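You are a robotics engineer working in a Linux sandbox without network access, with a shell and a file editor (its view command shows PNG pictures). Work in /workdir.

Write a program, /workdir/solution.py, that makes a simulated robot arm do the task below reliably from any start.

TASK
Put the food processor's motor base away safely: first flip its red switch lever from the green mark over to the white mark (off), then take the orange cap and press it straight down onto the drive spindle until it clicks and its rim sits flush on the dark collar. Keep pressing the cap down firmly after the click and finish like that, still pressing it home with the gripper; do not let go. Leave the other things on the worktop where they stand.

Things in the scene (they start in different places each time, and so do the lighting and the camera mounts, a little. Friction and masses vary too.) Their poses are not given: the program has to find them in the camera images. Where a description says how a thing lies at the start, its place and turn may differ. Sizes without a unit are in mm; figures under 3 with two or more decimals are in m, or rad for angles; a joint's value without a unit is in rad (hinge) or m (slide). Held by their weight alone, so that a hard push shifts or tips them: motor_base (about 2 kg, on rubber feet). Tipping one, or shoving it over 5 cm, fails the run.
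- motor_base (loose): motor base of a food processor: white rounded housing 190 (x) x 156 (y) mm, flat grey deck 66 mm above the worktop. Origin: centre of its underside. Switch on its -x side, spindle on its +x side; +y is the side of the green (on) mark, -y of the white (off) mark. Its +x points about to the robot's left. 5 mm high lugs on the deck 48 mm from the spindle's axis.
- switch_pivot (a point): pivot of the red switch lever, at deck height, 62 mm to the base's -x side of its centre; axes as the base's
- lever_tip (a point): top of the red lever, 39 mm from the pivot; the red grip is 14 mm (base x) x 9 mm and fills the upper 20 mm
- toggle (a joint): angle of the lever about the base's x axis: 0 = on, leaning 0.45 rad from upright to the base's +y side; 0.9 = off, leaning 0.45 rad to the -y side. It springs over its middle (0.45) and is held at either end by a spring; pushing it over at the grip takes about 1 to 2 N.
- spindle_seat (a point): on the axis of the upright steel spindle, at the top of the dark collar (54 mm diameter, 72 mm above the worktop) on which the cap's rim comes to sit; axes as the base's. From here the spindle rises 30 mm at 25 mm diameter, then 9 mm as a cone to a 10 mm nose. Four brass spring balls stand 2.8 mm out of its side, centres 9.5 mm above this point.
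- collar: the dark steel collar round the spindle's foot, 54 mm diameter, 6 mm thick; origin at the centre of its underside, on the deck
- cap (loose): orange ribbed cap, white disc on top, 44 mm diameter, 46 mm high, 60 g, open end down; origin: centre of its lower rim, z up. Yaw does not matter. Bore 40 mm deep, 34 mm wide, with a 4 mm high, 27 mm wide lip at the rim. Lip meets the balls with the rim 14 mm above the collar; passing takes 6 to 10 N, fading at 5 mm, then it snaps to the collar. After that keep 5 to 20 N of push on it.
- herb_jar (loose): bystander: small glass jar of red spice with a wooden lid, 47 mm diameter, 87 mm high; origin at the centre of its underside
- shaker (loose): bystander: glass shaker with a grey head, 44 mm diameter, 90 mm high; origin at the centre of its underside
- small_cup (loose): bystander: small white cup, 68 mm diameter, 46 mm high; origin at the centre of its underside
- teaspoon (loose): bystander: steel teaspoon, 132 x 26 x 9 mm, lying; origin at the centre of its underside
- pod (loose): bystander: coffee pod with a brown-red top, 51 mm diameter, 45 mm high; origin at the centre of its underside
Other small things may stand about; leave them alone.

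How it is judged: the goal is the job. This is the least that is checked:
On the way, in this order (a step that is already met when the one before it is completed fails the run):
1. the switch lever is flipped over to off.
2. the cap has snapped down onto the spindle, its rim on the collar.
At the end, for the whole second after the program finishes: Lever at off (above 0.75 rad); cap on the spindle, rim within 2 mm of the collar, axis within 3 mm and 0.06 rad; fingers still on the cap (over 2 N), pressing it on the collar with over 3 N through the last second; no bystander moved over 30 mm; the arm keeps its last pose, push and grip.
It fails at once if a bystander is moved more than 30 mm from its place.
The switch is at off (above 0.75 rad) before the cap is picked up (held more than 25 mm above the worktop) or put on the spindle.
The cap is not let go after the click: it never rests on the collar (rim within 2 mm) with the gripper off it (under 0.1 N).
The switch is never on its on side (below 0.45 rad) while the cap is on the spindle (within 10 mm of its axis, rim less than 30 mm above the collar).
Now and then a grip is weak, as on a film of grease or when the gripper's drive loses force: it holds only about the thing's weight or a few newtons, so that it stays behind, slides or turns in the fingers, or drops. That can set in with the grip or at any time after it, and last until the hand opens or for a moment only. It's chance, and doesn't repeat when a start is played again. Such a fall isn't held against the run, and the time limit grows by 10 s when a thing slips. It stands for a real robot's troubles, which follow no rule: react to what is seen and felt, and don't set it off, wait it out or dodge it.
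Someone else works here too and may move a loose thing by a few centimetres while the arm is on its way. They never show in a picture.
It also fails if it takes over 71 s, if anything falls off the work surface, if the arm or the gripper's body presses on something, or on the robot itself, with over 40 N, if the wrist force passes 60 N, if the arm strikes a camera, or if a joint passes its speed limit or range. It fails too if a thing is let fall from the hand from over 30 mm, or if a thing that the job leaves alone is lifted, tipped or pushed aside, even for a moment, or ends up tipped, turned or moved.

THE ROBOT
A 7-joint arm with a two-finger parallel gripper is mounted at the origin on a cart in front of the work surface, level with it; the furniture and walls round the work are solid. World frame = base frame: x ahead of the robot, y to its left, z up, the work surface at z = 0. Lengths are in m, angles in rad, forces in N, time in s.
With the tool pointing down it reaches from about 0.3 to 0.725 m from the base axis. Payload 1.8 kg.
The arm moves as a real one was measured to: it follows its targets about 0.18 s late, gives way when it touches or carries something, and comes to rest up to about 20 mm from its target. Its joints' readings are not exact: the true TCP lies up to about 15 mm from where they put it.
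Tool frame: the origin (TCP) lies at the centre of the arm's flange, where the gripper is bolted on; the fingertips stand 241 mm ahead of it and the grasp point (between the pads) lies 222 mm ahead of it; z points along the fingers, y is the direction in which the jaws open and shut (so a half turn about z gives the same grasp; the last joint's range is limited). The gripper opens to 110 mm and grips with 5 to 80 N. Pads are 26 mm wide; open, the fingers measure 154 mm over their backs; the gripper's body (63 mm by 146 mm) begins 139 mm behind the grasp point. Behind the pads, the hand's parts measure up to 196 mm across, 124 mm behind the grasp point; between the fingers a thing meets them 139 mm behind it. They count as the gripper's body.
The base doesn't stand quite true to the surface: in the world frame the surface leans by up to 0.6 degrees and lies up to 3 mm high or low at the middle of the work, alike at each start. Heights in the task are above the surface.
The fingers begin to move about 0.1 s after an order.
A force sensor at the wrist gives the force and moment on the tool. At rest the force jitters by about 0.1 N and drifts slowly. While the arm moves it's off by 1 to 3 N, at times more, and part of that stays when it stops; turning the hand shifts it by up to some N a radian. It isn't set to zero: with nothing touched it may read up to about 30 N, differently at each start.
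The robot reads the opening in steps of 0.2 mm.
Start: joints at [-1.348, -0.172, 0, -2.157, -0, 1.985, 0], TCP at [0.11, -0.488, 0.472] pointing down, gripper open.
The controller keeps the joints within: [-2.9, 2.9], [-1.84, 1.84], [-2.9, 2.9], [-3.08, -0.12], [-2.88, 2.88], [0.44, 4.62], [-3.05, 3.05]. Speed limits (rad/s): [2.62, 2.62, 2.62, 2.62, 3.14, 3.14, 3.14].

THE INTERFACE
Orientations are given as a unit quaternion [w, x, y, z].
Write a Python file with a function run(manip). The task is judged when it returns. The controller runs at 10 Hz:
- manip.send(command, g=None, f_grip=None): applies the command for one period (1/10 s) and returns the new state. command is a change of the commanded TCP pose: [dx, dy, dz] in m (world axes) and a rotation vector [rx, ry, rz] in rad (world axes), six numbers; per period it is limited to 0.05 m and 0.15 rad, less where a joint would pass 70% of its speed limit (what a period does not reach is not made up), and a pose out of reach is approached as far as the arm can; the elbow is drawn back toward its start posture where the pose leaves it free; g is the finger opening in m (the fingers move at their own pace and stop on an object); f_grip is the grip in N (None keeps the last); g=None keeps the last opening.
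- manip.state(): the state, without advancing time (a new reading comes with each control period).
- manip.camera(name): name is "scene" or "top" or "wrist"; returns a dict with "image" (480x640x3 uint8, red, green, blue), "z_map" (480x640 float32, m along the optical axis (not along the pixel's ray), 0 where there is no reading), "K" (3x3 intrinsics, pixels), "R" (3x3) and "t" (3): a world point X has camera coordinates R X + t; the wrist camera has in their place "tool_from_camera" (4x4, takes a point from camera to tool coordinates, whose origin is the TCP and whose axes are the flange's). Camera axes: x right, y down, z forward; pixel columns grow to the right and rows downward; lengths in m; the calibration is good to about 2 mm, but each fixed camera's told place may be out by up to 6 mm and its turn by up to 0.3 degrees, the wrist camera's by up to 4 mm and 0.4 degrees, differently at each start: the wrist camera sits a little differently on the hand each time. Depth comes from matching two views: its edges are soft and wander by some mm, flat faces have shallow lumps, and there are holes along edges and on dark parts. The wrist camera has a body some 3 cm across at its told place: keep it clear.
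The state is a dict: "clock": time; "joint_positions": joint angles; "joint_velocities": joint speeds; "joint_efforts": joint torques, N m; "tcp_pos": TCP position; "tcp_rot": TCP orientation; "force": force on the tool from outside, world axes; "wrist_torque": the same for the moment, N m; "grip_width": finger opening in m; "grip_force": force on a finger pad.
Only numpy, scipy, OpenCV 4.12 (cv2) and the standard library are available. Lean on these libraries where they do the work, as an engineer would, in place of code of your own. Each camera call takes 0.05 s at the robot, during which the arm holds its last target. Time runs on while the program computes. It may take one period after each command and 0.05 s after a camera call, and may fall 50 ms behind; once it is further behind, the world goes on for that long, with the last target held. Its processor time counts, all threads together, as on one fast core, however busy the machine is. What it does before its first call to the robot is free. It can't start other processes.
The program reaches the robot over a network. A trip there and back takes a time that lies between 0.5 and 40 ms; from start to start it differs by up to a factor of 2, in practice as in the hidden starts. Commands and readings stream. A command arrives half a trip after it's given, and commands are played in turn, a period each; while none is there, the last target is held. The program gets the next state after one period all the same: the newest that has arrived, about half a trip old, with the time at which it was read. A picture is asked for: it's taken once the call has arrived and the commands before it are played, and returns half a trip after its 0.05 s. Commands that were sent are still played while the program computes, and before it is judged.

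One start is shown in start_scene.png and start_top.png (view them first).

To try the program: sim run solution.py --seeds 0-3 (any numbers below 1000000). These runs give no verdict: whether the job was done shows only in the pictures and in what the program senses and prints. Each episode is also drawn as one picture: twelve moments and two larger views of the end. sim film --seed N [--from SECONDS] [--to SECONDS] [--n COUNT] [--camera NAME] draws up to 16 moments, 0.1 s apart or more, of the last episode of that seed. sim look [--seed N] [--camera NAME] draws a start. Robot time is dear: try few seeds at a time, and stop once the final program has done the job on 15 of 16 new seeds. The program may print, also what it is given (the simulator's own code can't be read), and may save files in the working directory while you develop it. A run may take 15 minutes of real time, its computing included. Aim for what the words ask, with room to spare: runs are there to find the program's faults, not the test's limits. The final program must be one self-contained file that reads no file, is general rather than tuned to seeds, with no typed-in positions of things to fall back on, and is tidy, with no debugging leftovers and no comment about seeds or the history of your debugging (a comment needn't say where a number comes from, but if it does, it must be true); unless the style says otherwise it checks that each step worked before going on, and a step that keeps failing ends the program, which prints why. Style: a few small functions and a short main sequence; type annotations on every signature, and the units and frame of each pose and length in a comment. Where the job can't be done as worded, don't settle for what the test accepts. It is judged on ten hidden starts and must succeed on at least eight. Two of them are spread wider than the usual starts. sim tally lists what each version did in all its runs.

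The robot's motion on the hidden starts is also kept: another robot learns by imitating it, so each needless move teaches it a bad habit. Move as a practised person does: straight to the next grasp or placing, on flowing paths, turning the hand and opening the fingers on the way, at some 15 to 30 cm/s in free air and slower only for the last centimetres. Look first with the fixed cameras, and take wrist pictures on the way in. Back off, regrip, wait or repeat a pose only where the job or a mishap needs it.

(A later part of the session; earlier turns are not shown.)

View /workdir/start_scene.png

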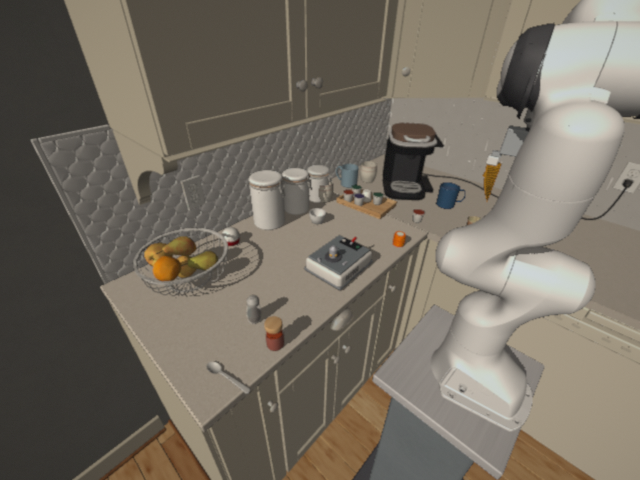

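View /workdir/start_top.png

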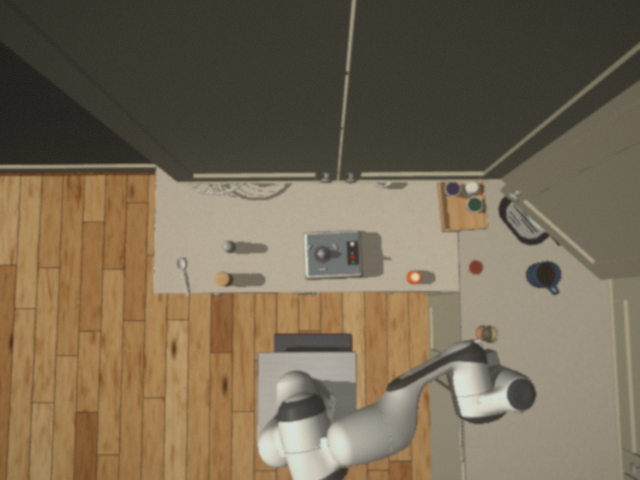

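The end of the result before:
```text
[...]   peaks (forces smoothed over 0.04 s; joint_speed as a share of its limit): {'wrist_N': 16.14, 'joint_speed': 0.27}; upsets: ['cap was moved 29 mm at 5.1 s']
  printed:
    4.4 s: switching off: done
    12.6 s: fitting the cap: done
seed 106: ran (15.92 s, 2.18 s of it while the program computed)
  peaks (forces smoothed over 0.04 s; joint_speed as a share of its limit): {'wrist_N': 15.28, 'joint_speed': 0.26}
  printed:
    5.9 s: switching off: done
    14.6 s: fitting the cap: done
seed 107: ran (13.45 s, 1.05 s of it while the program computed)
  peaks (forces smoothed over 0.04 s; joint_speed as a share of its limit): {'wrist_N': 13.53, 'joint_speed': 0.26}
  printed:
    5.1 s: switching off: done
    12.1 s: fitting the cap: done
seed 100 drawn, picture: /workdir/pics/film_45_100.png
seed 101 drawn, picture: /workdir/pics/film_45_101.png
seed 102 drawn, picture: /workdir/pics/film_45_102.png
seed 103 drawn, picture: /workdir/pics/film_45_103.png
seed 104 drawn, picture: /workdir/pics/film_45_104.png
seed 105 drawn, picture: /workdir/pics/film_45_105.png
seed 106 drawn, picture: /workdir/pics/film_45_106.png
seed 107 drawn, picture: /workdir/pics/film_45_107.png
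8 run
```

```bash
cd /workdir && sim run solution.py --seeds 108-111 2>&1 | tail -60
```

```bash
cd /workdir && cat solution.py
```

```text
seed 108: ran (11.96 s, 0.44 s of it while the program computed)
  peaks (forces smoothed over 0.04 s; joint_speed as a share of its limit): {'wrist_N': 14.59, 'joint_speed': 0.27}; upsets: ['cap was moved 27 mm at 4.6 s']
  printed:
    4.2 s: switching off: done
    10.6 s: fitting the cap: done
seed 109: ran (12.82 s, 0.38 s of it while the program computed)
  peaks (forces smoothed over 0.04 s; joint_speed as a share of its limit): {'wrist_N': 14.15, 'joint_speed': 0.28}
  printed:
    4.5 s: switching off: done
    11.5 s: fitting the cap: done
seed 110: ran (12.84 s, 0.23 s of it while the program computed)
  peaks (forces smoothed over 0.04 s; joint_speed as a share of its limit): {'wrist_N': 14.66, 'joint_speed': 0.26}
  printed:
    4.7 s: switching off: done
    11.5 s: fitting the cap: done
seed 111: ran (12.6 s, 0.3 s of it while the program computed)
  peaks (forces smoothed over 0.04 s; joint_speed as a share of its limit): {'wrist_N': 16.84, 'joint_speed': 0.26}
  printed:
    4.5 s: switching off: done
    11.3 s: fitting the cap: done
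seed 108 drawn, picture: /workdir/pics/film_49_108.png
seed 109 drawn, picture: /workdir/pics/film_49_109.png
seed 110 drawn, picture: /workdir/pics/film_49_110.png
seed 111 drawn, picture: /workdir/pics/film_49_111.png
4 run
```

```text
"""Switch the food processor's motor base off, then press its cap onto the spindle.

Lengths are in m, angles in rad, forces in N and times in s. Frames:
  world    the robot's base frame, as the joint readings give it
  worktop  the world frame, levelled picture by picture so that the worktop is z = 0
  base     the motor base: origin at the centre of its underside, +x toward the spindle
  hand     the tool's axes, with the origin at the grasp point between the pads
"""
from collections import deque
from collections.abc import Callable, Iterable
from dataclasses import dataclass
from typing import Any

import cv2
import numpy as np
from scipy import fft
from scipy.optimize import minimize
from scipy.spatial.transform import Rotation

Array = np.ndarray

# Motor base (m, base frame).
HOUSING = np.array([0.190, 0.156])
DECK_Z = 0.066
DECK_HALF = np.array([0.083, 0.066])
PIVOT = np.array([-0.062, 0.0, DECK_Z])
PLATE_HALF = np.array([0.018, 0.038])  # black switch plate round the pivot
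MARK_Y, MARK_RADIUS = 0.029, 0.006
GRIP_ON = PIVOT + 0.031 * np.array([0.0, np.sin(0.45), np.cos(0.45)])  # on the red grip
GRIP_OFF = GRIP_ON * [1, -1, 1]
LEVER_TOP_Z = 0.105
SEAT = np.array([0.0345, 0.0, 0.072])
SPINDLE_HEIGHT = 0.039  # above the seat
BASE_OUTLINE = np.array([[x, y, DECK_Z] for x in np.linspace(-0.5, 0.5, 11) * HOUSING[0]
                         for y in np.linspace(-0.5, 0.5, 9) * HOUSING[1]]
                        + [SEAT + [0, 0, SPINDLE_HEIGHT], [PIVOT[0], -0.017, LEVER_TOP_Z]])

# Cap (m).
CAP_HEIGHT, CAP_RADIUS = 0.046, 0.022
DISC_RADIUS, RING_RADIUS = 0.012, 0.017  # white disc; middle of the orange ring round it
GRASP_DEPTH = 0.011  # grasp point below the cap's top

# Hand (m, hand frame).
FLANGE_TO_GRASP, GRASP_TO_TIP = 0.222, 0.019
PAD_HALF_WIDTH = 0.013
OPENING = 0.072
WRIST_HEIGHT, WRIST_ROOM = 0.38, 0.065  # the wrist's distance behind the grasp point; room it needs ahead
GRIP_FORCE, PRESS_FORCE = 45.0, 12.0  # N

# Arm: modified Denavit-Hartenberg rows (a m, d m, alpha rad); springs and friction of its drives.
LINKS = [(0, 0.333, 0), (0, 0, -np.pi / 2), (0, 0.316, np.pi / 2), (0.0825, 0, np.pi / 2),
         (-0.0825, 0.384, -np.pi / 2), (0, 0, np.pi / 2), (0.088, 0.107, np.pi / 2)]
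JOINT_STIFFNESS = np.diag([40.0, 30, 50, 25, 35, 25, 10])  # N m/rad
FLANGE_STIFFNESS = np.diag([400.0, 400, 400, 15, 15, 15])  # N/m, N m/rad
JOINT_FRICTION = np.array([0.7, 1.1, 0.65, 0.95, 0.75, 0.95, 0.5])  # N m

# Motion.
PERIOD, LAG = 0.1, 0.21  # s
SPEED, ACCELERATION = 0.27, 0.8  # m/s, m/s^2
SPIN, SPIN_UP = 1.0, 3.0  # rad/s, rad/s^2
HEADROOM = 0.02  # m, kept above things that are passed over
TRIES = 5

UP = np.array([0.0, 0.0, 1.0])
cv2.setNumThreads(1)


class Failure(Exception):
    """The job cannot be finished; the message says why."""


class Mishap(Exception):
    """A step went wrong and is worth another try; the message says how."""


@dataclass(frozen=True)
class Pose:
    """A rigid transform: position (m) and orientation of one frame in another."""
    pos: Array
    rot: Rotation

    def __mul__(self, other: "Pose") -> "Pose":
        return Pose(self.at(other.pos), self.rot * other.rot)

    def at(self, points: Array) -> Array:
        """Points (m) of this frame, expressed in the outer frame."""
        return points @ self.rot.as_matrix().T + self.pos

    def inv(self) -> "Pose":
        return Pose(-self.rot.inv().apply(self.pos), self.rot.inv())

    def toward(self, other: "Pose", share: float) -> "Pose":
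        """The pose a share (0 to 1) of the way to other."""
        turn = Rotation.from_rotvec(share * (other.rot * self.rot.inv()).as_rotvec())
        return Pose(self.pos + share * (other.pos - self.pos), turn * self.rot)

    @property
    def yaw(self) -> float:
        """Heading (rad) of the x axis in the outer frame."""
        x_axis = self.rot.as_matrix()[:, 0]
        return float(np.arctan2(x_axis[1], x_axis[0]))


def flat(x: float, y: float, z: float = 0.0, yaw: float = 0.0) -> Pose:
    """An upright pose at (x, y, z) m, turned by yaw rad."""
    return Pose(np.array([x, y, z]), Rotation.from_rotvec(yaw * UP))


def pointing_down(point: Array, yaw: float, pitch: float = 0.0) -> Pose:
    """A hand pose at point (m): fingers down, camera toward yaw (rad), wrist leaning back by pitch (rad)."""
    return Pose(point, Rotation.from_euler("yxz", [pitch, np.pi, yaw]))


# ---------------------------------------------------------------- seeing

def unproject(shot: dict[str, Any], stride: int) -> Array:
    """Every stride-th pixel of a picture as a point (m, camera frame), NaN without depth."""
    K, z = shot["K"], shot["z_map"][::stride, ::stride]
    v, u = np.indices(z.shape, sparse=True)
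    z = np.where(z > 0, z, np.nan)
    return np.dstack([(stride * u - K[0, 2]) / K[0, 0] * z, (stride * v - K[1, 2]) / K[1, 1] * z, z])


def fit_worktop(cloud: Array) -> Pose:
    """The worktop frame in the world frame, from a cloud (m, world frame)."""
    points = cloud[(np.abs(cloud[..., 2]) < 0.035) & (np.linalg.norm(cloud[..., :2], axis=-1) < 0.9)]
    design = np.column_stack([points[:, :2], np.ones(len(points))])
    inliers = np.ones(len(points), bool)
    for band in (0.015, 0.008, 0.005, 0.004, 0.004):  # m
        plane = np.linalg.lstsq(design[inliers], points[inliers, 2], rcond=None)[0]
        inliers = np.abs(design @ plane - points[:, 2]) < band
    return Pose(plane[2] * UP, Rotation.from_rotvec([plane[1], -plane[0], 0.0]))


class View:
    """One colour and depth picture, levelled on the worktop."""

    def __init__(self, shot: dict[str, Any], camera: Pose, hand: Pose) -> None:
        """camera, hand: their poses (world frame) when the picture was taken."""
        cloud = unproject(shot, 2)
        self.image, self.K, self.hand = shot["image"], shot["K"], hand
        self.worktop = fit_worktop(camera.at(cloud[::4, ::4]))  # world frame
        self.camera = self.worktop.inv() * camera  # worktop frame
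        self.points = self.camera.at(cloud).astype(np.float32)  # m, worktop frame, half size
        self.height = cv2.resize(self.points[..., 2], None, fx=2, fy=2, interpolation=cv2.INTER_NEAREST)

    def chart(self, layer: Array, centre: Pose, half: int, cell: float) -> Array:
        """A layer of the picture redrawn on the xy plane of centre (worktop frame).

        The chart reaches half cells of cell m to each side; columns run along x, rows along y.
        """
        plane = self.camera.inv() * centre
        axes = plane.rot.as_matrix()[:, :2] * cell
        homography = self.K @ np.column_stack([axes, plane.pos - half * axes.sum(axis=1)])
        return cv2.warpPerspective(layer, homography, (2 * half + 1,) * 2,
                                   flags=cv2.INTER_LINEAR | cv2.WARP_INVERSE_MAP,
                                   borderMode=cv2.BORDER_REPLICATE)


def deck_edges() -> tuple[Array, Array]:
    """Points (m, base frame) on the deck's edges and their dark-to-bright normals, as x + iy."""
    points, normals = [], []
    sides = [(PIVOT[0], PLATE_HALF, normal, 40) for normal in (1, 1j, -1j)]
    sides += [(0.0, DECK_HALF, normal, 20) for normal in (1, -1, 1j, -1j)]
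    for centre, half, normal, count in sides:
        side = normal * (1 + 1j * np.linspace(-0.9, 0.9, count))
        points.append(centre + side.real * half[0] + 1j * side.imag * half[1])
        normals.append(np.full(count, normal))
    circle = np.exp(2j * np.pi * np.arange(30) / 30)
    for mark_y in (MARK_Y, -MARK_Y):
        points.append(PIVOT[0] + 1j * mark_y + MARK_RADIUS * circle)
        normals.append(-circle)
    return np.concatenate(points), np.concatenate(normals)


EDGE_POINTS, EDGE_NORMALS = deck_edges()
SEARCH_CELL, SEARCH_HALF, SEARCH_REACH = 0.002, 97, 44  # m; cells; cells
SEARCH_YAWS = np.linspace(-0.35, 0.35, 15)  # rad


def edge_spectrum(yaw: float) -> Array:
    """Fourier transform of the deck's edges turned by yaw rad, for matching by correlation."""
    cells = np.round(EDGE_POINTS * np.exp(1j * yaw) / SEARCH_CELL)
    template = np.zeros((2 * SEARCH_HALF + 1,) * 2, np.complex64)
    np.add.at(template, (cells.imag.astype(int), cells.real.astype(int)), EDGE_NORMALS * np.exp(1j * yaw))
    return fft.fft2(template).conj()


EDGE_SPECTRA = np.array([edge_spectrum(yaw) for yaw in SEARCH_YAWS])


def edge_field(view: View, centre: Pose, half: int, cell: float) -> Array:
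    """Brightness gradients (x + iy) on a chart (see View.chart), evened out across light and shade."""
    grey = view.chart(cv2.cvtColor(view.image, cv2.COLOR_RGB2GRAY), centre, half, cell)
    bright = cv2.GaussianBlur(np.log(grey.astype(np.float32) + 8), (0, 0), 1.2)
    gradient = cv2.Sobel(bright, cv2.CV_32F, 1, 0) + 1j * cv2.Sobel(bright, cv2.CV_32F, 0, 1)
    gradient[view.chart(view.height, centre, half, cell) > DECK_Z + 0.015] = 0
    return gradient / np.hypot(np.abs(gradient), 1)


def search_deck(view: View, guess: Pose) -> Pose:
    """The best match of the deck within 9 cm and 0.35 rad of guess (both in the worktop frame)."""
    field = edge_field(view, guess, SEARCH_HALF, SEARCH_CELL)
    near = slice(SEARCH_HALF - SEARCH_REACH, SEARCH_HALF + SEARCH_REACH + 1)
    scores = fft.ifft2(fft.fft2(field) * EDGE_SPECTRA).real[:, near, near]
    turn, row, column = np.unravel_index(scores.argmax(), scores.shape)
    shift = (np.array([column, row]) - SEARCH_REACH) * SEARCH_CELL
    return guess * flat(*shift, yaw=SEARCH_YAWS[turn])


def refine_deck(view: View, guess: Pose) -> tuple[Pose, float]:
    """The deck's pose near guess (both in the worktop frame), and how well its edges match (0 to 1)."""
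    cell, half = 0.0007, 140  # m; cells
    field = edge_field(view, guess, half, cell)
    channels = cv2.GaussianBlur(cv2.merge([field.real, field.imag]), (0, 0), 1.5)

    def misfit(shift: Array) -> float:
        """shift: x and y in cells, yaw in hundredths of a rad."""
        turn = np.exp(0.01j * shift[2])
        cells = EDGE_POINTS[None] * turn / cell + complex(*shift[:2] + half)
        found = cv2.remap(channels, np.float32(cells.real), np.float32(cells.imag), cv2.INTER_CUBIC)
        return -np.mean((found[0] @ [1, -1j] * EDGE_NORMALS * turn).real)

    best = minimize(misfit, np.zeros(3), method="Nelder-Mead",
                    options={"initial_simplex": np.eye(4, 3), "xatol": 0.05, "fatol": 1e-3})
    return guess * flat(*best.x[:2] * cell, yaw=best.x[2] / 100), -best.fun


def find_base(view: View, guess: Pose) -> Pose | None:
    """The motor base's pose near guess (both in the world frame), or None if too little of it shows."""
    near = view.worktop.inv() * guess
    deck, match = refine_deck(view, search_deck(view, flat(*near.pos[:2], DECK_Z, near.yaw)))
    return view.worktop * deck * flat(0, 0, -DECK_Z) if match > 0.2 else None


def spot_base(top: View) -> Pose:
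    """The motor base's rough pose (world frame) from its outline in the top camera."""
    at_deck = (np.abs(top.points[..., 2] - DECK_Z) < 0.02) & (np.linalg.norm(top.points, axis=-1) < 0.8)
    count, labels = cv2.connectedComponents(at_deck.astype(np.uint8), connectivity=4)
    boxes = [cv2.minAreaRect(top.points[labels == label][:, :2].copy()) for label in range(1, count)]
    errors = [np.abs(np.sort(size)[::-1] - HOUSING).max() for _, size, _ in boxes]
    if min(errors, default=np.inf) > 0.05:
        raise Failure("the motor base is not to be seen on the worktop")
    centre, (length, width), degrees = boxes[int(np.argmin(errors))]
    yaw = np.radians(degrees + 90 * (length < width)) % np.pi  # its +x is to the robot's left
    return top.worktop * flat(*centre, yaw=yaw)


def shows_red(view: View, point: Array) -> bool:
    """Whether the picture is lever-red at a point (m, world frame)."""
    patch = view.chart(view.image, flat(*view.worktop.inv().at(point)), 4, 0.001)
    hue, saturation, _ = cv2.split(cv2.cvtColor(patch, cv2.COLOR_RGB2HSV))
    return bool(np.mean(((hue < 7) | (hue > 170)) & (saturation > 100)) > 0.3)


def orange(image: Array) -> Array:
    """Saturation (0 to 255) where the hue is orange, else 0."""
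    hue, saturation, _ = cv2.split(cv2.cvtColor(image, cv2.COLOR_RGB2HSV))
    return saturation * ((hue >= 4) & (hue <= 26))


def find_cap(view: View, guess: Array, reach: float) -> Array | None:
    """Centre of the cap's white disc within reach m of guess (both m, world frame), or None."""
    cell = 0.001 if reach < 0.2 else 0.002  # m
    half, ring = round((reach + CAP_RADIUS) / cell), round(RING_RADIUS / cell)  # cells
    centre = flat(*view.worktop.inv().at(guess))
    colour = cv2.blur(orange(view.chart(view.image, centre, half, cell)), (3, 3))
    heights = view.chart(view.height, centre, half, cell)
    radii = np.hypot(*np.ogrid[-ring:ring + 1, -ring:ring + 1])
    circle, core = np.abs(radii - ring) < 0.5, radii < ring / 3
    contrast = cv2.subtract(cv2.erode(colour, np.uint8(circle)), cv2.dilate(colour, np.uint8(core)))
    contrast[~(np.abs(heights - centre.pos[2]) < 0.03)] = 0
    _, score, _, (column, row) = cv2.minMaxLoc(contrast[ring:-ring, ring:-ring])
    if score < 35:
        return None
    window = np.s_[row:row + 2 * ring + 1, column:column + 2 * ring + 1]
    colour, heights = colour[window], heights[window]
    disc = (radii < ring) & (colour < (np.median(colour[circle]) + np.median(colour[core])) / 2)
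    rows, columns = np.nonzero(disc)
    seen = centre.at(cell * np.array([columns.mean() + column - half, rows.mean() + row - half, 0.0]))
    ray = seen - view.camera.pos
    stretch = (np.nanmedian(heights[disc]) - view.camera.pos[2]) / ray[2]
    radius = np.sqrt(disc.sum() / np.pi) * cell * stretch
    return view.worktop.at(view.camera.pos + stretch * ray) if abs(radius - DISC_RADIUS) < 2 * cell else None


def wrist_mount(shot: dict[str, Any]) -> Pose:
    """The wrist camera's pose (hand frame): the told one, shifted to agree with the open fingers."""
    matrix = shot["tool_from_camera"]
    told = Pose(matrix[:3, 3] - FLANGE_TO_GRASP * UP, Rotation.from_matrix(matrix[:3, :3]))
    points = told.at(unproject(shot, 1))
    x, y, _ = points[(np.abs(points[..., 2] + 0.02) < 0.015) & (np.abs(points[..., 1]) < 0.09)].T
    front = np.percentile(x, 75)  # m, the fingers' side that faces the camera
    pads = np.abs(x - front + PAD_HALF_WIDTH) < 0.005
    middle = (np.median(y[pads & (y > 0)]) + np.median(y[pads & (y < 0)])) / 2  # m, between the pads
    return flat(*np.clip([PAD_HALF_WIDTH - front, -middle], -0.006, 0.006)) * told


# ---------------------------------------------------------------- moving

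def limited(vector: Array, size: float) -> Array:
    """The vector, shortened to size if it is longer."""
    return vector * min(1.0, size / max(float(np.linalg.norm(vector)), 1e-12))


def homing(gap: Array, top_speed: float, acceleration: float = ACCELERATION) -> Array:
    """The velocity (m/s or rad/s) that closes a gap (m or rad) and brakes smoothly into its end."""
    return limited(gap / 0.15, min(top_speed, np.sqrt(acceleration * np.linalg.norm(gap))))
< truncated lines 309-526 >
...nnel.reach - scene.height(goal.pos)  # m above the goal
        ahead, needs = np.append(ahead[in_way], distance), np.append(needs, funnel.entry)
        free_run = max(ahead[needs > above + HEADROOM / 2].min(initial=np.inf) - 0.05, 0.0)  # m
        level = needs.max() + min(0.4 * distance, max(0.015, above - needs.max()))  # m above the goal
        velocity = homing(limited(across, free_run), SPEED) + homing((level - above) * axis, SPEED)
        facing = goal.rot if free_run > 0 else arm.plan.rot
    arm.step(limited(velocity, SPEED), facing)
    return may_enter and np.linalg.norm(goal.pos - arm.plan.pos) < 0.003


def approach(arm: Arm, scene: Scene, goal: Pose, funnel: Funnel, aim: Callable[[View], Pose | None]) -> None:
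    """Glide to goal (world frame), aiming anew from wrist pictures over the last 12 cm.

    The hand stays above the funnel's entry unless the latest picture gave aim a goal.
    """
    seen, next_look, deadline = False, arm.clock, arm.clock + 7
    while True:
        offset = arm.hand.pos - goal.pos
        near = np.linalg.norm(offset[:2]) < 0.12
        if near and arm.clock >= next_look and (offset[2] > funnel.entry or not seen):
            update = aim(arm.look())
            seen, goal, next_look = update is not None, update or goal, arm.clock + 0.35
        if glide(arm, scene, goal, funnel, may_enter=seen):
            return
        if np.linalg.norm(arm.force) > 12:  # N
            raise Mishap("the hand met something on its way")
        if arm.opening == 0 and not (arm.has_cap if near else arm.grips_firmly):
            raise Mishap("the grip on the cap gave way")
        if arm.clock > deadline:
            raise Mishap("the hand could not line up")


def settle(arm: Arm, goal: Pose, speed: float, within: float) -> None:
    """Move straight at speed m/s until the hand is within so many m of goal (world frame), for 1.2 s at most."""
    for _ in range(12):
        if np.linalg.norm(goal.pos - arm.hand.pos) < within:
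            return
        arm.step(homing(goal.pos - arm.plan.pos, speed), goal.rot)


def rise(arm: Arm, height: float) -> None:
    """Start upward, and return still moving once the hand has risen by height m or its grip gives way."""
    target = arm.hand.pos[2] + height
    for _ in range(15):
        if arm.hand.pos[2] > target or (arm.opening == 0 and not arm.grips_firmly):
            return
        arm.step(homing((target + 0.05 - arm.plan.pos[2]) * UP, 0.12), arm.plan.rot)


def work_fingers(arm: Arm, opening: float, touching: bool = False) -> None:
    """Hold still while the fingers go to an opening (m), or close on the cap if it is 0."""
    arm.opening = opening
    for _ in range(5):
        arm.step(np.zeros(3), arm.plan.rot, touching)
        if arm.grips_firmly or abs(arm.state["grip_width"] - opening) < 0.005:
            return


def persist(arm: Arm, job: str, attempt: Callable[[], None], recover: Callable[[], None]) -> None:
    """Make an attempt, recovering from each mishap, until it works or has failed too often."""
    for _ in range(TRIES):
        try:
            attempt()
            print(f"{arm.clock:.1f} s: {job}: done")
            return
        except Mishap as mishap:
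            print(f"{arm.clock:.1f} s: {job}: {mishap}")
            recover()
    raise Failure(f"{job} failed {TRIES} times")


# ---------------------------------------------------------------- the switch

def astride_lever(scene: Scene, y: float, z: float) -> Pose:
    """Hand pose (world frame) with the on-side finger's inner tip at (y, z) m from the pivot (base frame).

    The hand leans back from the push, which keeps the wrist clear of the furniture behind the base.
    """
    tip = Pose(PIVOT + [0.0, y, z], Rotation.from_euler("x", -0.13))
    return scene.base * tip * pointing_down(np.array([0.0, -OPENING / 2, GRASP_TO_TIP]), np.pi)


def flip_switch(arm: Arm, scene: Scene) -> None:
    """Come down astride the lever, sweep it over with a pad that rises with its tip, and check it."""
    start, end = (0.034, 0.017), (-0.003, 0.025)  # m, see astride_lever
    funnel = Funnel(entry=LEVER_TOP_Z + 0.012 - DECK_Z - start[1], play=0.008, speed=0.10, reach=0.024)
    approach(arm, scene, astride_lever(scene, *start), funnel,
             lambda view: astride_lever(scene, *start) if scene.update_base(view) else None)
    settle(arm, astride_lever(scene, *end), 0.08, 0.011)
    rise(arm, 0.006)
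    view = arm.look()
    scene.update_base(view)
    if shows_red(view, scene.base.at(GRIP_ON)) or not shows_red(view, scene.base.at(GRIP_OFF)):
        raise Mishap("the lever does not show at the white mark")


# ---------------------------------------------------------------- the cap

def grasp_pose(scene: Scene, preferred: float, clearance: float) -> Pose:
    """Hand pose (world frame) on the cap, turned least from the preferred yaw (rad) while keeping
    the fingers a clearance (m) from its neighbours, or as far from them as can be."""
    cap, obstacles = scene.worktop.inv().at(scene.cap), scene.obstacles()
    behind = scene.overhang[np.abs(scene.overhang[:, 1] - cap[1]) < 0.04, 0].min(initial=np.inf) - cap[0]  # m
    lean = np.clip((WRIST_ROOM - behind) / WRIST_HEIGHT, 0.0, 0.2)  # rad, to keep the wrist off the furniture
    bearing = np.arctan2(cap[1], cap[0])
    preferred = bearing + np.angle(np.exp(1j * (preferred - bearing)))
    yaws = bearing + np.linspace(-2.4, 2.4, 97)  # within the last joint's range
    yaws = yaws[np.cos(yaws) > 0.6] if lean > 0 else yaws  # the hand can lean only about its jaws' axis
    tall = obstacles[obstacles[:, 2] > cap[2] - GRASP_DEPTH - GRASP_TO_TIP - 0.004]
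    offsets = (tall[:, :2] - cap[:2]) @ [1, 1j]
    offsets = offsets[np.abs(offsets) < 0.15] * np.exp(-1j * yaws)[:, None]
    beyond_finger = np.maximum(np.abs(np.abs(offsets.imag) - OPENING / 2 - 0.012) - 0.012, 0)
    room = np.hypot(offsets.real, beyond_finger).min(axis=1, initial=1.0) - PAD_HALF_WIDTH  # m, for each yaw
    yaws = yaws[room > min(clearance, room.max() - 0.004)]
    yaw = yaws[np.abs(yaws - preferred).argmin()]
    return scene.worktop * pointing_down(cap - GRASP_DEPTH * UP, yaw, lean / np.cos(yaw))


def grasp_cap(arm: Arm, scene: Scene) -> Array:
    """Come down on the cap and close the fingers; returns the centre of its top (m, hand frame)."""
    goal = grasp_pose(scene, arm.plan.yaw, 0.030)

    def aim(view: View) -> Pose | None:
        """The grasp (world frame) on the cap as this picture shows it."""
        nonlocal goal
        cap = find_cap(view, scene.cap, 0.09)
        if cap is not None:
            scene.worktop, scene.cap = view.worktop, cap
            goal = grasp_pose(scene, goal.yaw, 0.018)
            return goal
        if np.linalg.norm((goal.pos - view.hand.pos)[:2]) < 0.015:
            raise Mishap("the cap is not where it stood")
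        return None

    approach(arm, scene, goal, Funnel(entry=GRASP_DEPTH + GRASP_TO_TIP + 0.012, play=0.008, speed=0.12), aim)
    settle(arm, goal, 0.05, 0.008)
    work_fingers(arm, 0.0)
    if not arm.grips_firmly:
        raise Mishap("the fingers got no firm hold of the cap")
    scene.pitch = float(np.arcsin(arm.hand.rot.inv().apply(scene.up)[0]))
    return arm.hand.inv().at(scene.cap)


def cap_in_hand(view: View) -> Array | None:
    """Centre of the cap's top (m, hand frame), or None if it is not between the fingers."""
    cap = find_cap(view, view.hand.at(-GRASP_DEPTH * UP), 0.02)
    return None if cap is None else view.hand.inv().at(cap)


def lift_cap(arm: Arm, held: Array) -> Array:
    """Start lifting and check that the cap comes along; held and the result: its top (m, hand frame)."""
    rise(arm, 0.008)
    now = cap_in_hand(arm.look()) if arm.grips_firmly else None
    if now is None or abs(now[2] - held[2]) > 0.005:
        raise Mishap("the cap did not come up with the fingers")
    return now


def over_seat(scene: Scene, held: Array, yaw: float, height: float) -> Pose:
    """Hand pose (world frame) at yaw (rad, base frame) that puts the cap, whose top is at held
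    (m, hand frame), on the spindle's axis with its rim height m above the seat."""
    return scene.base * pointing_down(SEAT + (height + CAP_HEIGHT) * UP, yaw, scene.pitch) * flat(*-held)


def carry_cap(arm: Arm, scene: Scene, lifted: Array) -> None:
    """Bring the cap, whose top was at lifted (m, hand frame) as it came up, to the spindle's nose."""
    yaw = np.clip((scene.base.inv() * arm.plan).yaw % (2 * np.pi), np.pi - 0.6, np.pi + 0.6)  # switch plate in view

    def aim(view: View) -> Pose | None:
        """The hand pose (world frame) that lines the cap up with the spindle, both as this picture shows them."""
        held = cap_in_hand(view)
        if held is None or np.linalg.norm((held - lifted)[:2]) > 0.004:
            raise Mishap("the cap turned in the fingers")
        return over_seat(scene, held, yaw, SPINDLE_HEIGHT) if scene.update_base(view) else None

    funnel = Funnel(entry=0.012, play=0.004, speed=0.06, reach=CAP_HEIGHT - GRASP_DEPTH)
    approach(arm, scene, over_seat(scene, lifted, yaw, SPINDLE_HEIGHT), funnel, aim)


def bear_down(arm: Arm, goal: Pose, axis: Array) -> None:
    """Press on along axis to goal (both in the world frame), yielding sideways, until the push is
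    steady or the cap slides in the fingers."""
    give, push, steady, rim = np.zeros(3), 0.0, 0, np.inf  # m; N; periods; m
    for _ in range(35):
        load = -arm.force @ axis  # N
        side = arm.force + load * axis
        last_rim, rim = rim, (goal.pos - arm.hand.pos) @ axis  # m above the seat
        steady = steady + 1 if rim < 0.003 and abs(load - PRESS_FORCE) < 2 else 0
        if steady >= 3 or rim < -0.004 or (rim < 0.018 and not arm.grips_firmly):
            return
        if rim < 0.020 and last_rim - rim < 0.002:
            push = np.clip(push + np.clip(0.4 * (PRESS_FORCE - load), -2, 2), 0, PRESS_FORCE + 5)
        give += 0.0003 * (side - limited(side, 1.5))  # 0.3 mm for each N beyond 1.5 N
        gap = goal.pos + give - arm.plan.pos
        descent = np.clip(0.008 * (PRESS_FORCE + 5 - load), 0, 0.05)  # m/s
        arm.push = push * axis
        along = (gap @ axis) * axis
        arm.step(homing(gap - along, 0.03) + homing(along, descent), goal.rot, touching=True)


def renew_grip(arm: Arm, goal: Pose) -> None:
    """Grip the seated cap afresh at goal (world frame), one finger leaning on it all the while."""
    sideways = goal.rot.apply([0.0, 1.0, 0.0])
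    arm.plan, arm.push = arm.hand, 5.0 * sideways
    for _ in range(3):
        arm.step(np.zeros(3), goal.rot, touching=True)
    for slack in np.array([0, 0, 1, 3, 5, 7, 9, 9, 9, 7, 5, 3, 1, -1]) / 1000:  # m beyond the cap's width
        arm.opening = 2 * CAP_RADIUS + slack
        arm.step(homing(goal.pos + slack / 2 * sideways - arm.plan.pos, 0.03), goal.rot, touching=True)
    work_fingers(arm, 0.0, touching=True)


def inspect_cap(arm: Arm, scene: Scene) -> tuple[Array, Array]:
    """From one wrist picture: the cap's top (m, hand frame) and its rim's offset from the seat (m, base axes)."""
    view = arm.look()
    scene.update_base(view)
    held = cap_in_hand(view)
    if held is None:
        raise Mishap("the cap is no longer between the fingers")
    return held, scene.off_seat(view.hand.at(held))


def ease_off(arm: Arm) -> None:
    """Stop pushing, and stay where the hand is."""
    arm.plan, arm.push, arm.velocity = arm.hand, np.zeros(3), np.zeros(3)
    for _ in range(3):
        arm.step(np.zeros(3), arm.plan.rot, touching=True)


def press_cap(arm: Arm, scene: Scene) -> None:
    """Press the cap home, and check that it is seated and that the fingers bear on it."""
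    yaw = (scene.base.inv() * arm.plan).yaw
    held, _ = inspect_cap(arm, scene)
    for _ in range(TRIES):
        bear_down(arm, over_seat(scene, held, yaw, 0.0), -scene.up)
        now, off = inspect_cap(arm, scene)
        if np.linalg.norm(off) > 0.004:
            ease_off(arm)  # a cap on the point of snapping must not be let go
            if inspect_cap(arm, scene)[1][2] > 0.007:
                raise Mishap("the cap did not go home")
        elif not arm.grips_firmly or held[2] - now[2] > 0.003:
            print(f"{arm.clock:.1f} s: the cap is home, but the fingers slide on it")
            renew_grip(arm, over_seat(scene, held, yaw, 0.0))
        elif abs(arm.force[2] - PRESS_FORCE) < 4:
            return
    raise Failure("the cap is on the spindle, but the fingers cannot keep it pressed home")


def fit_cap(arm: Arm, scene: Scene) -> None:
    """Take the cap, bring it to the spindle unless it already sits there, and press it home."""
    held = grasp_cap(arm, scene)
    if not scene.on_spindle(scene.cap):
        carry_cap(arm, scene, lift_cap(arm, held))
    press_cap(arm, scene)


def set_down(arm: Arm, scene: Scene, held: Array) -> None:
    """Stand the cap, whose top is at held (m, hand frame), on the first free spot between the hand
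    and the place it came from."""
    stop = arm.plan.pos + arm.velocity * np.linalg.norm(arm.velocity) / ACCELERATION
    if scene.height(scene.cap) < CAP_HEIGHT + 0.01:
        for spot in scene.worktop.inv().at(np.linspace(stop, scene.cap, 12))[:, :2]:
            if np.linalg.norm(scene.obstacles()[:, :2] - spot, axis=1).min() > 0.07:
                scene.cap = scene.worktop.at(np.append(spot, CAP_HEIGHT))
                break
    yaw = grasp_pose(scene, arm.plan.yaw, 0.018).yaw
    goal = scene.worktop * pointing_down(scene.worktop.inv().at(scene.cap), yaw, scene.pitch) * flat(*-held)
    funnel = Funnel(entry=0.02, play=0.015, speed=0.06, reach=CAP_HEIGHT)
    for _ in range(50):
        if glide(arm, scene, goal, funnel):
            settle(arm, goal, 0.03, 0.004)
            return
        if not arm.has_cap or arm.force[2] > 5:
            return


def release_cap(arm: Arm, scene: Scene) -> None:
    """After a mishap: set the cap down if it hangs in the fingers, open them and find it again."""
    if arm.push.any() or np.linalg.norm(arm.force) > 5:
        ease_off(arm)
    if arm.has_cap:
        view = arm.look()
        held = cap_in_hand(view)
        held = -GRASP_DEPTH * UP if held is None else held
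        top = view.hand.at(held)
        if top[2] - scene.cap[2] > 0.004 and not scene.on_spindle(top):
            set_down(arm, scene, held)
    work_fingers(arm, OPENING)
    scene.cap = locate_cap(map(arm.look, ("wrist", "top", "scene")))


def run(manip: Any) -> None:
    """Do the job; on return the arm keeps its grip and its push on the cap."""
    try:
        arm = Arm(manip)
        scene = survey(arm)
        surveyed = scene.base
        persist(arm, "switching off", lambda: flip_switch(arm, scene), lambda: rise(arm, 0.02))
        scene.reconcile(surveyed)
        persist(arm, "fitting the cap", lambda: fit_cap(arm, scene), lambda: release_cap(arm, scene))
    except Failure as failure:
        print(f"Stopped: {failure}")
```

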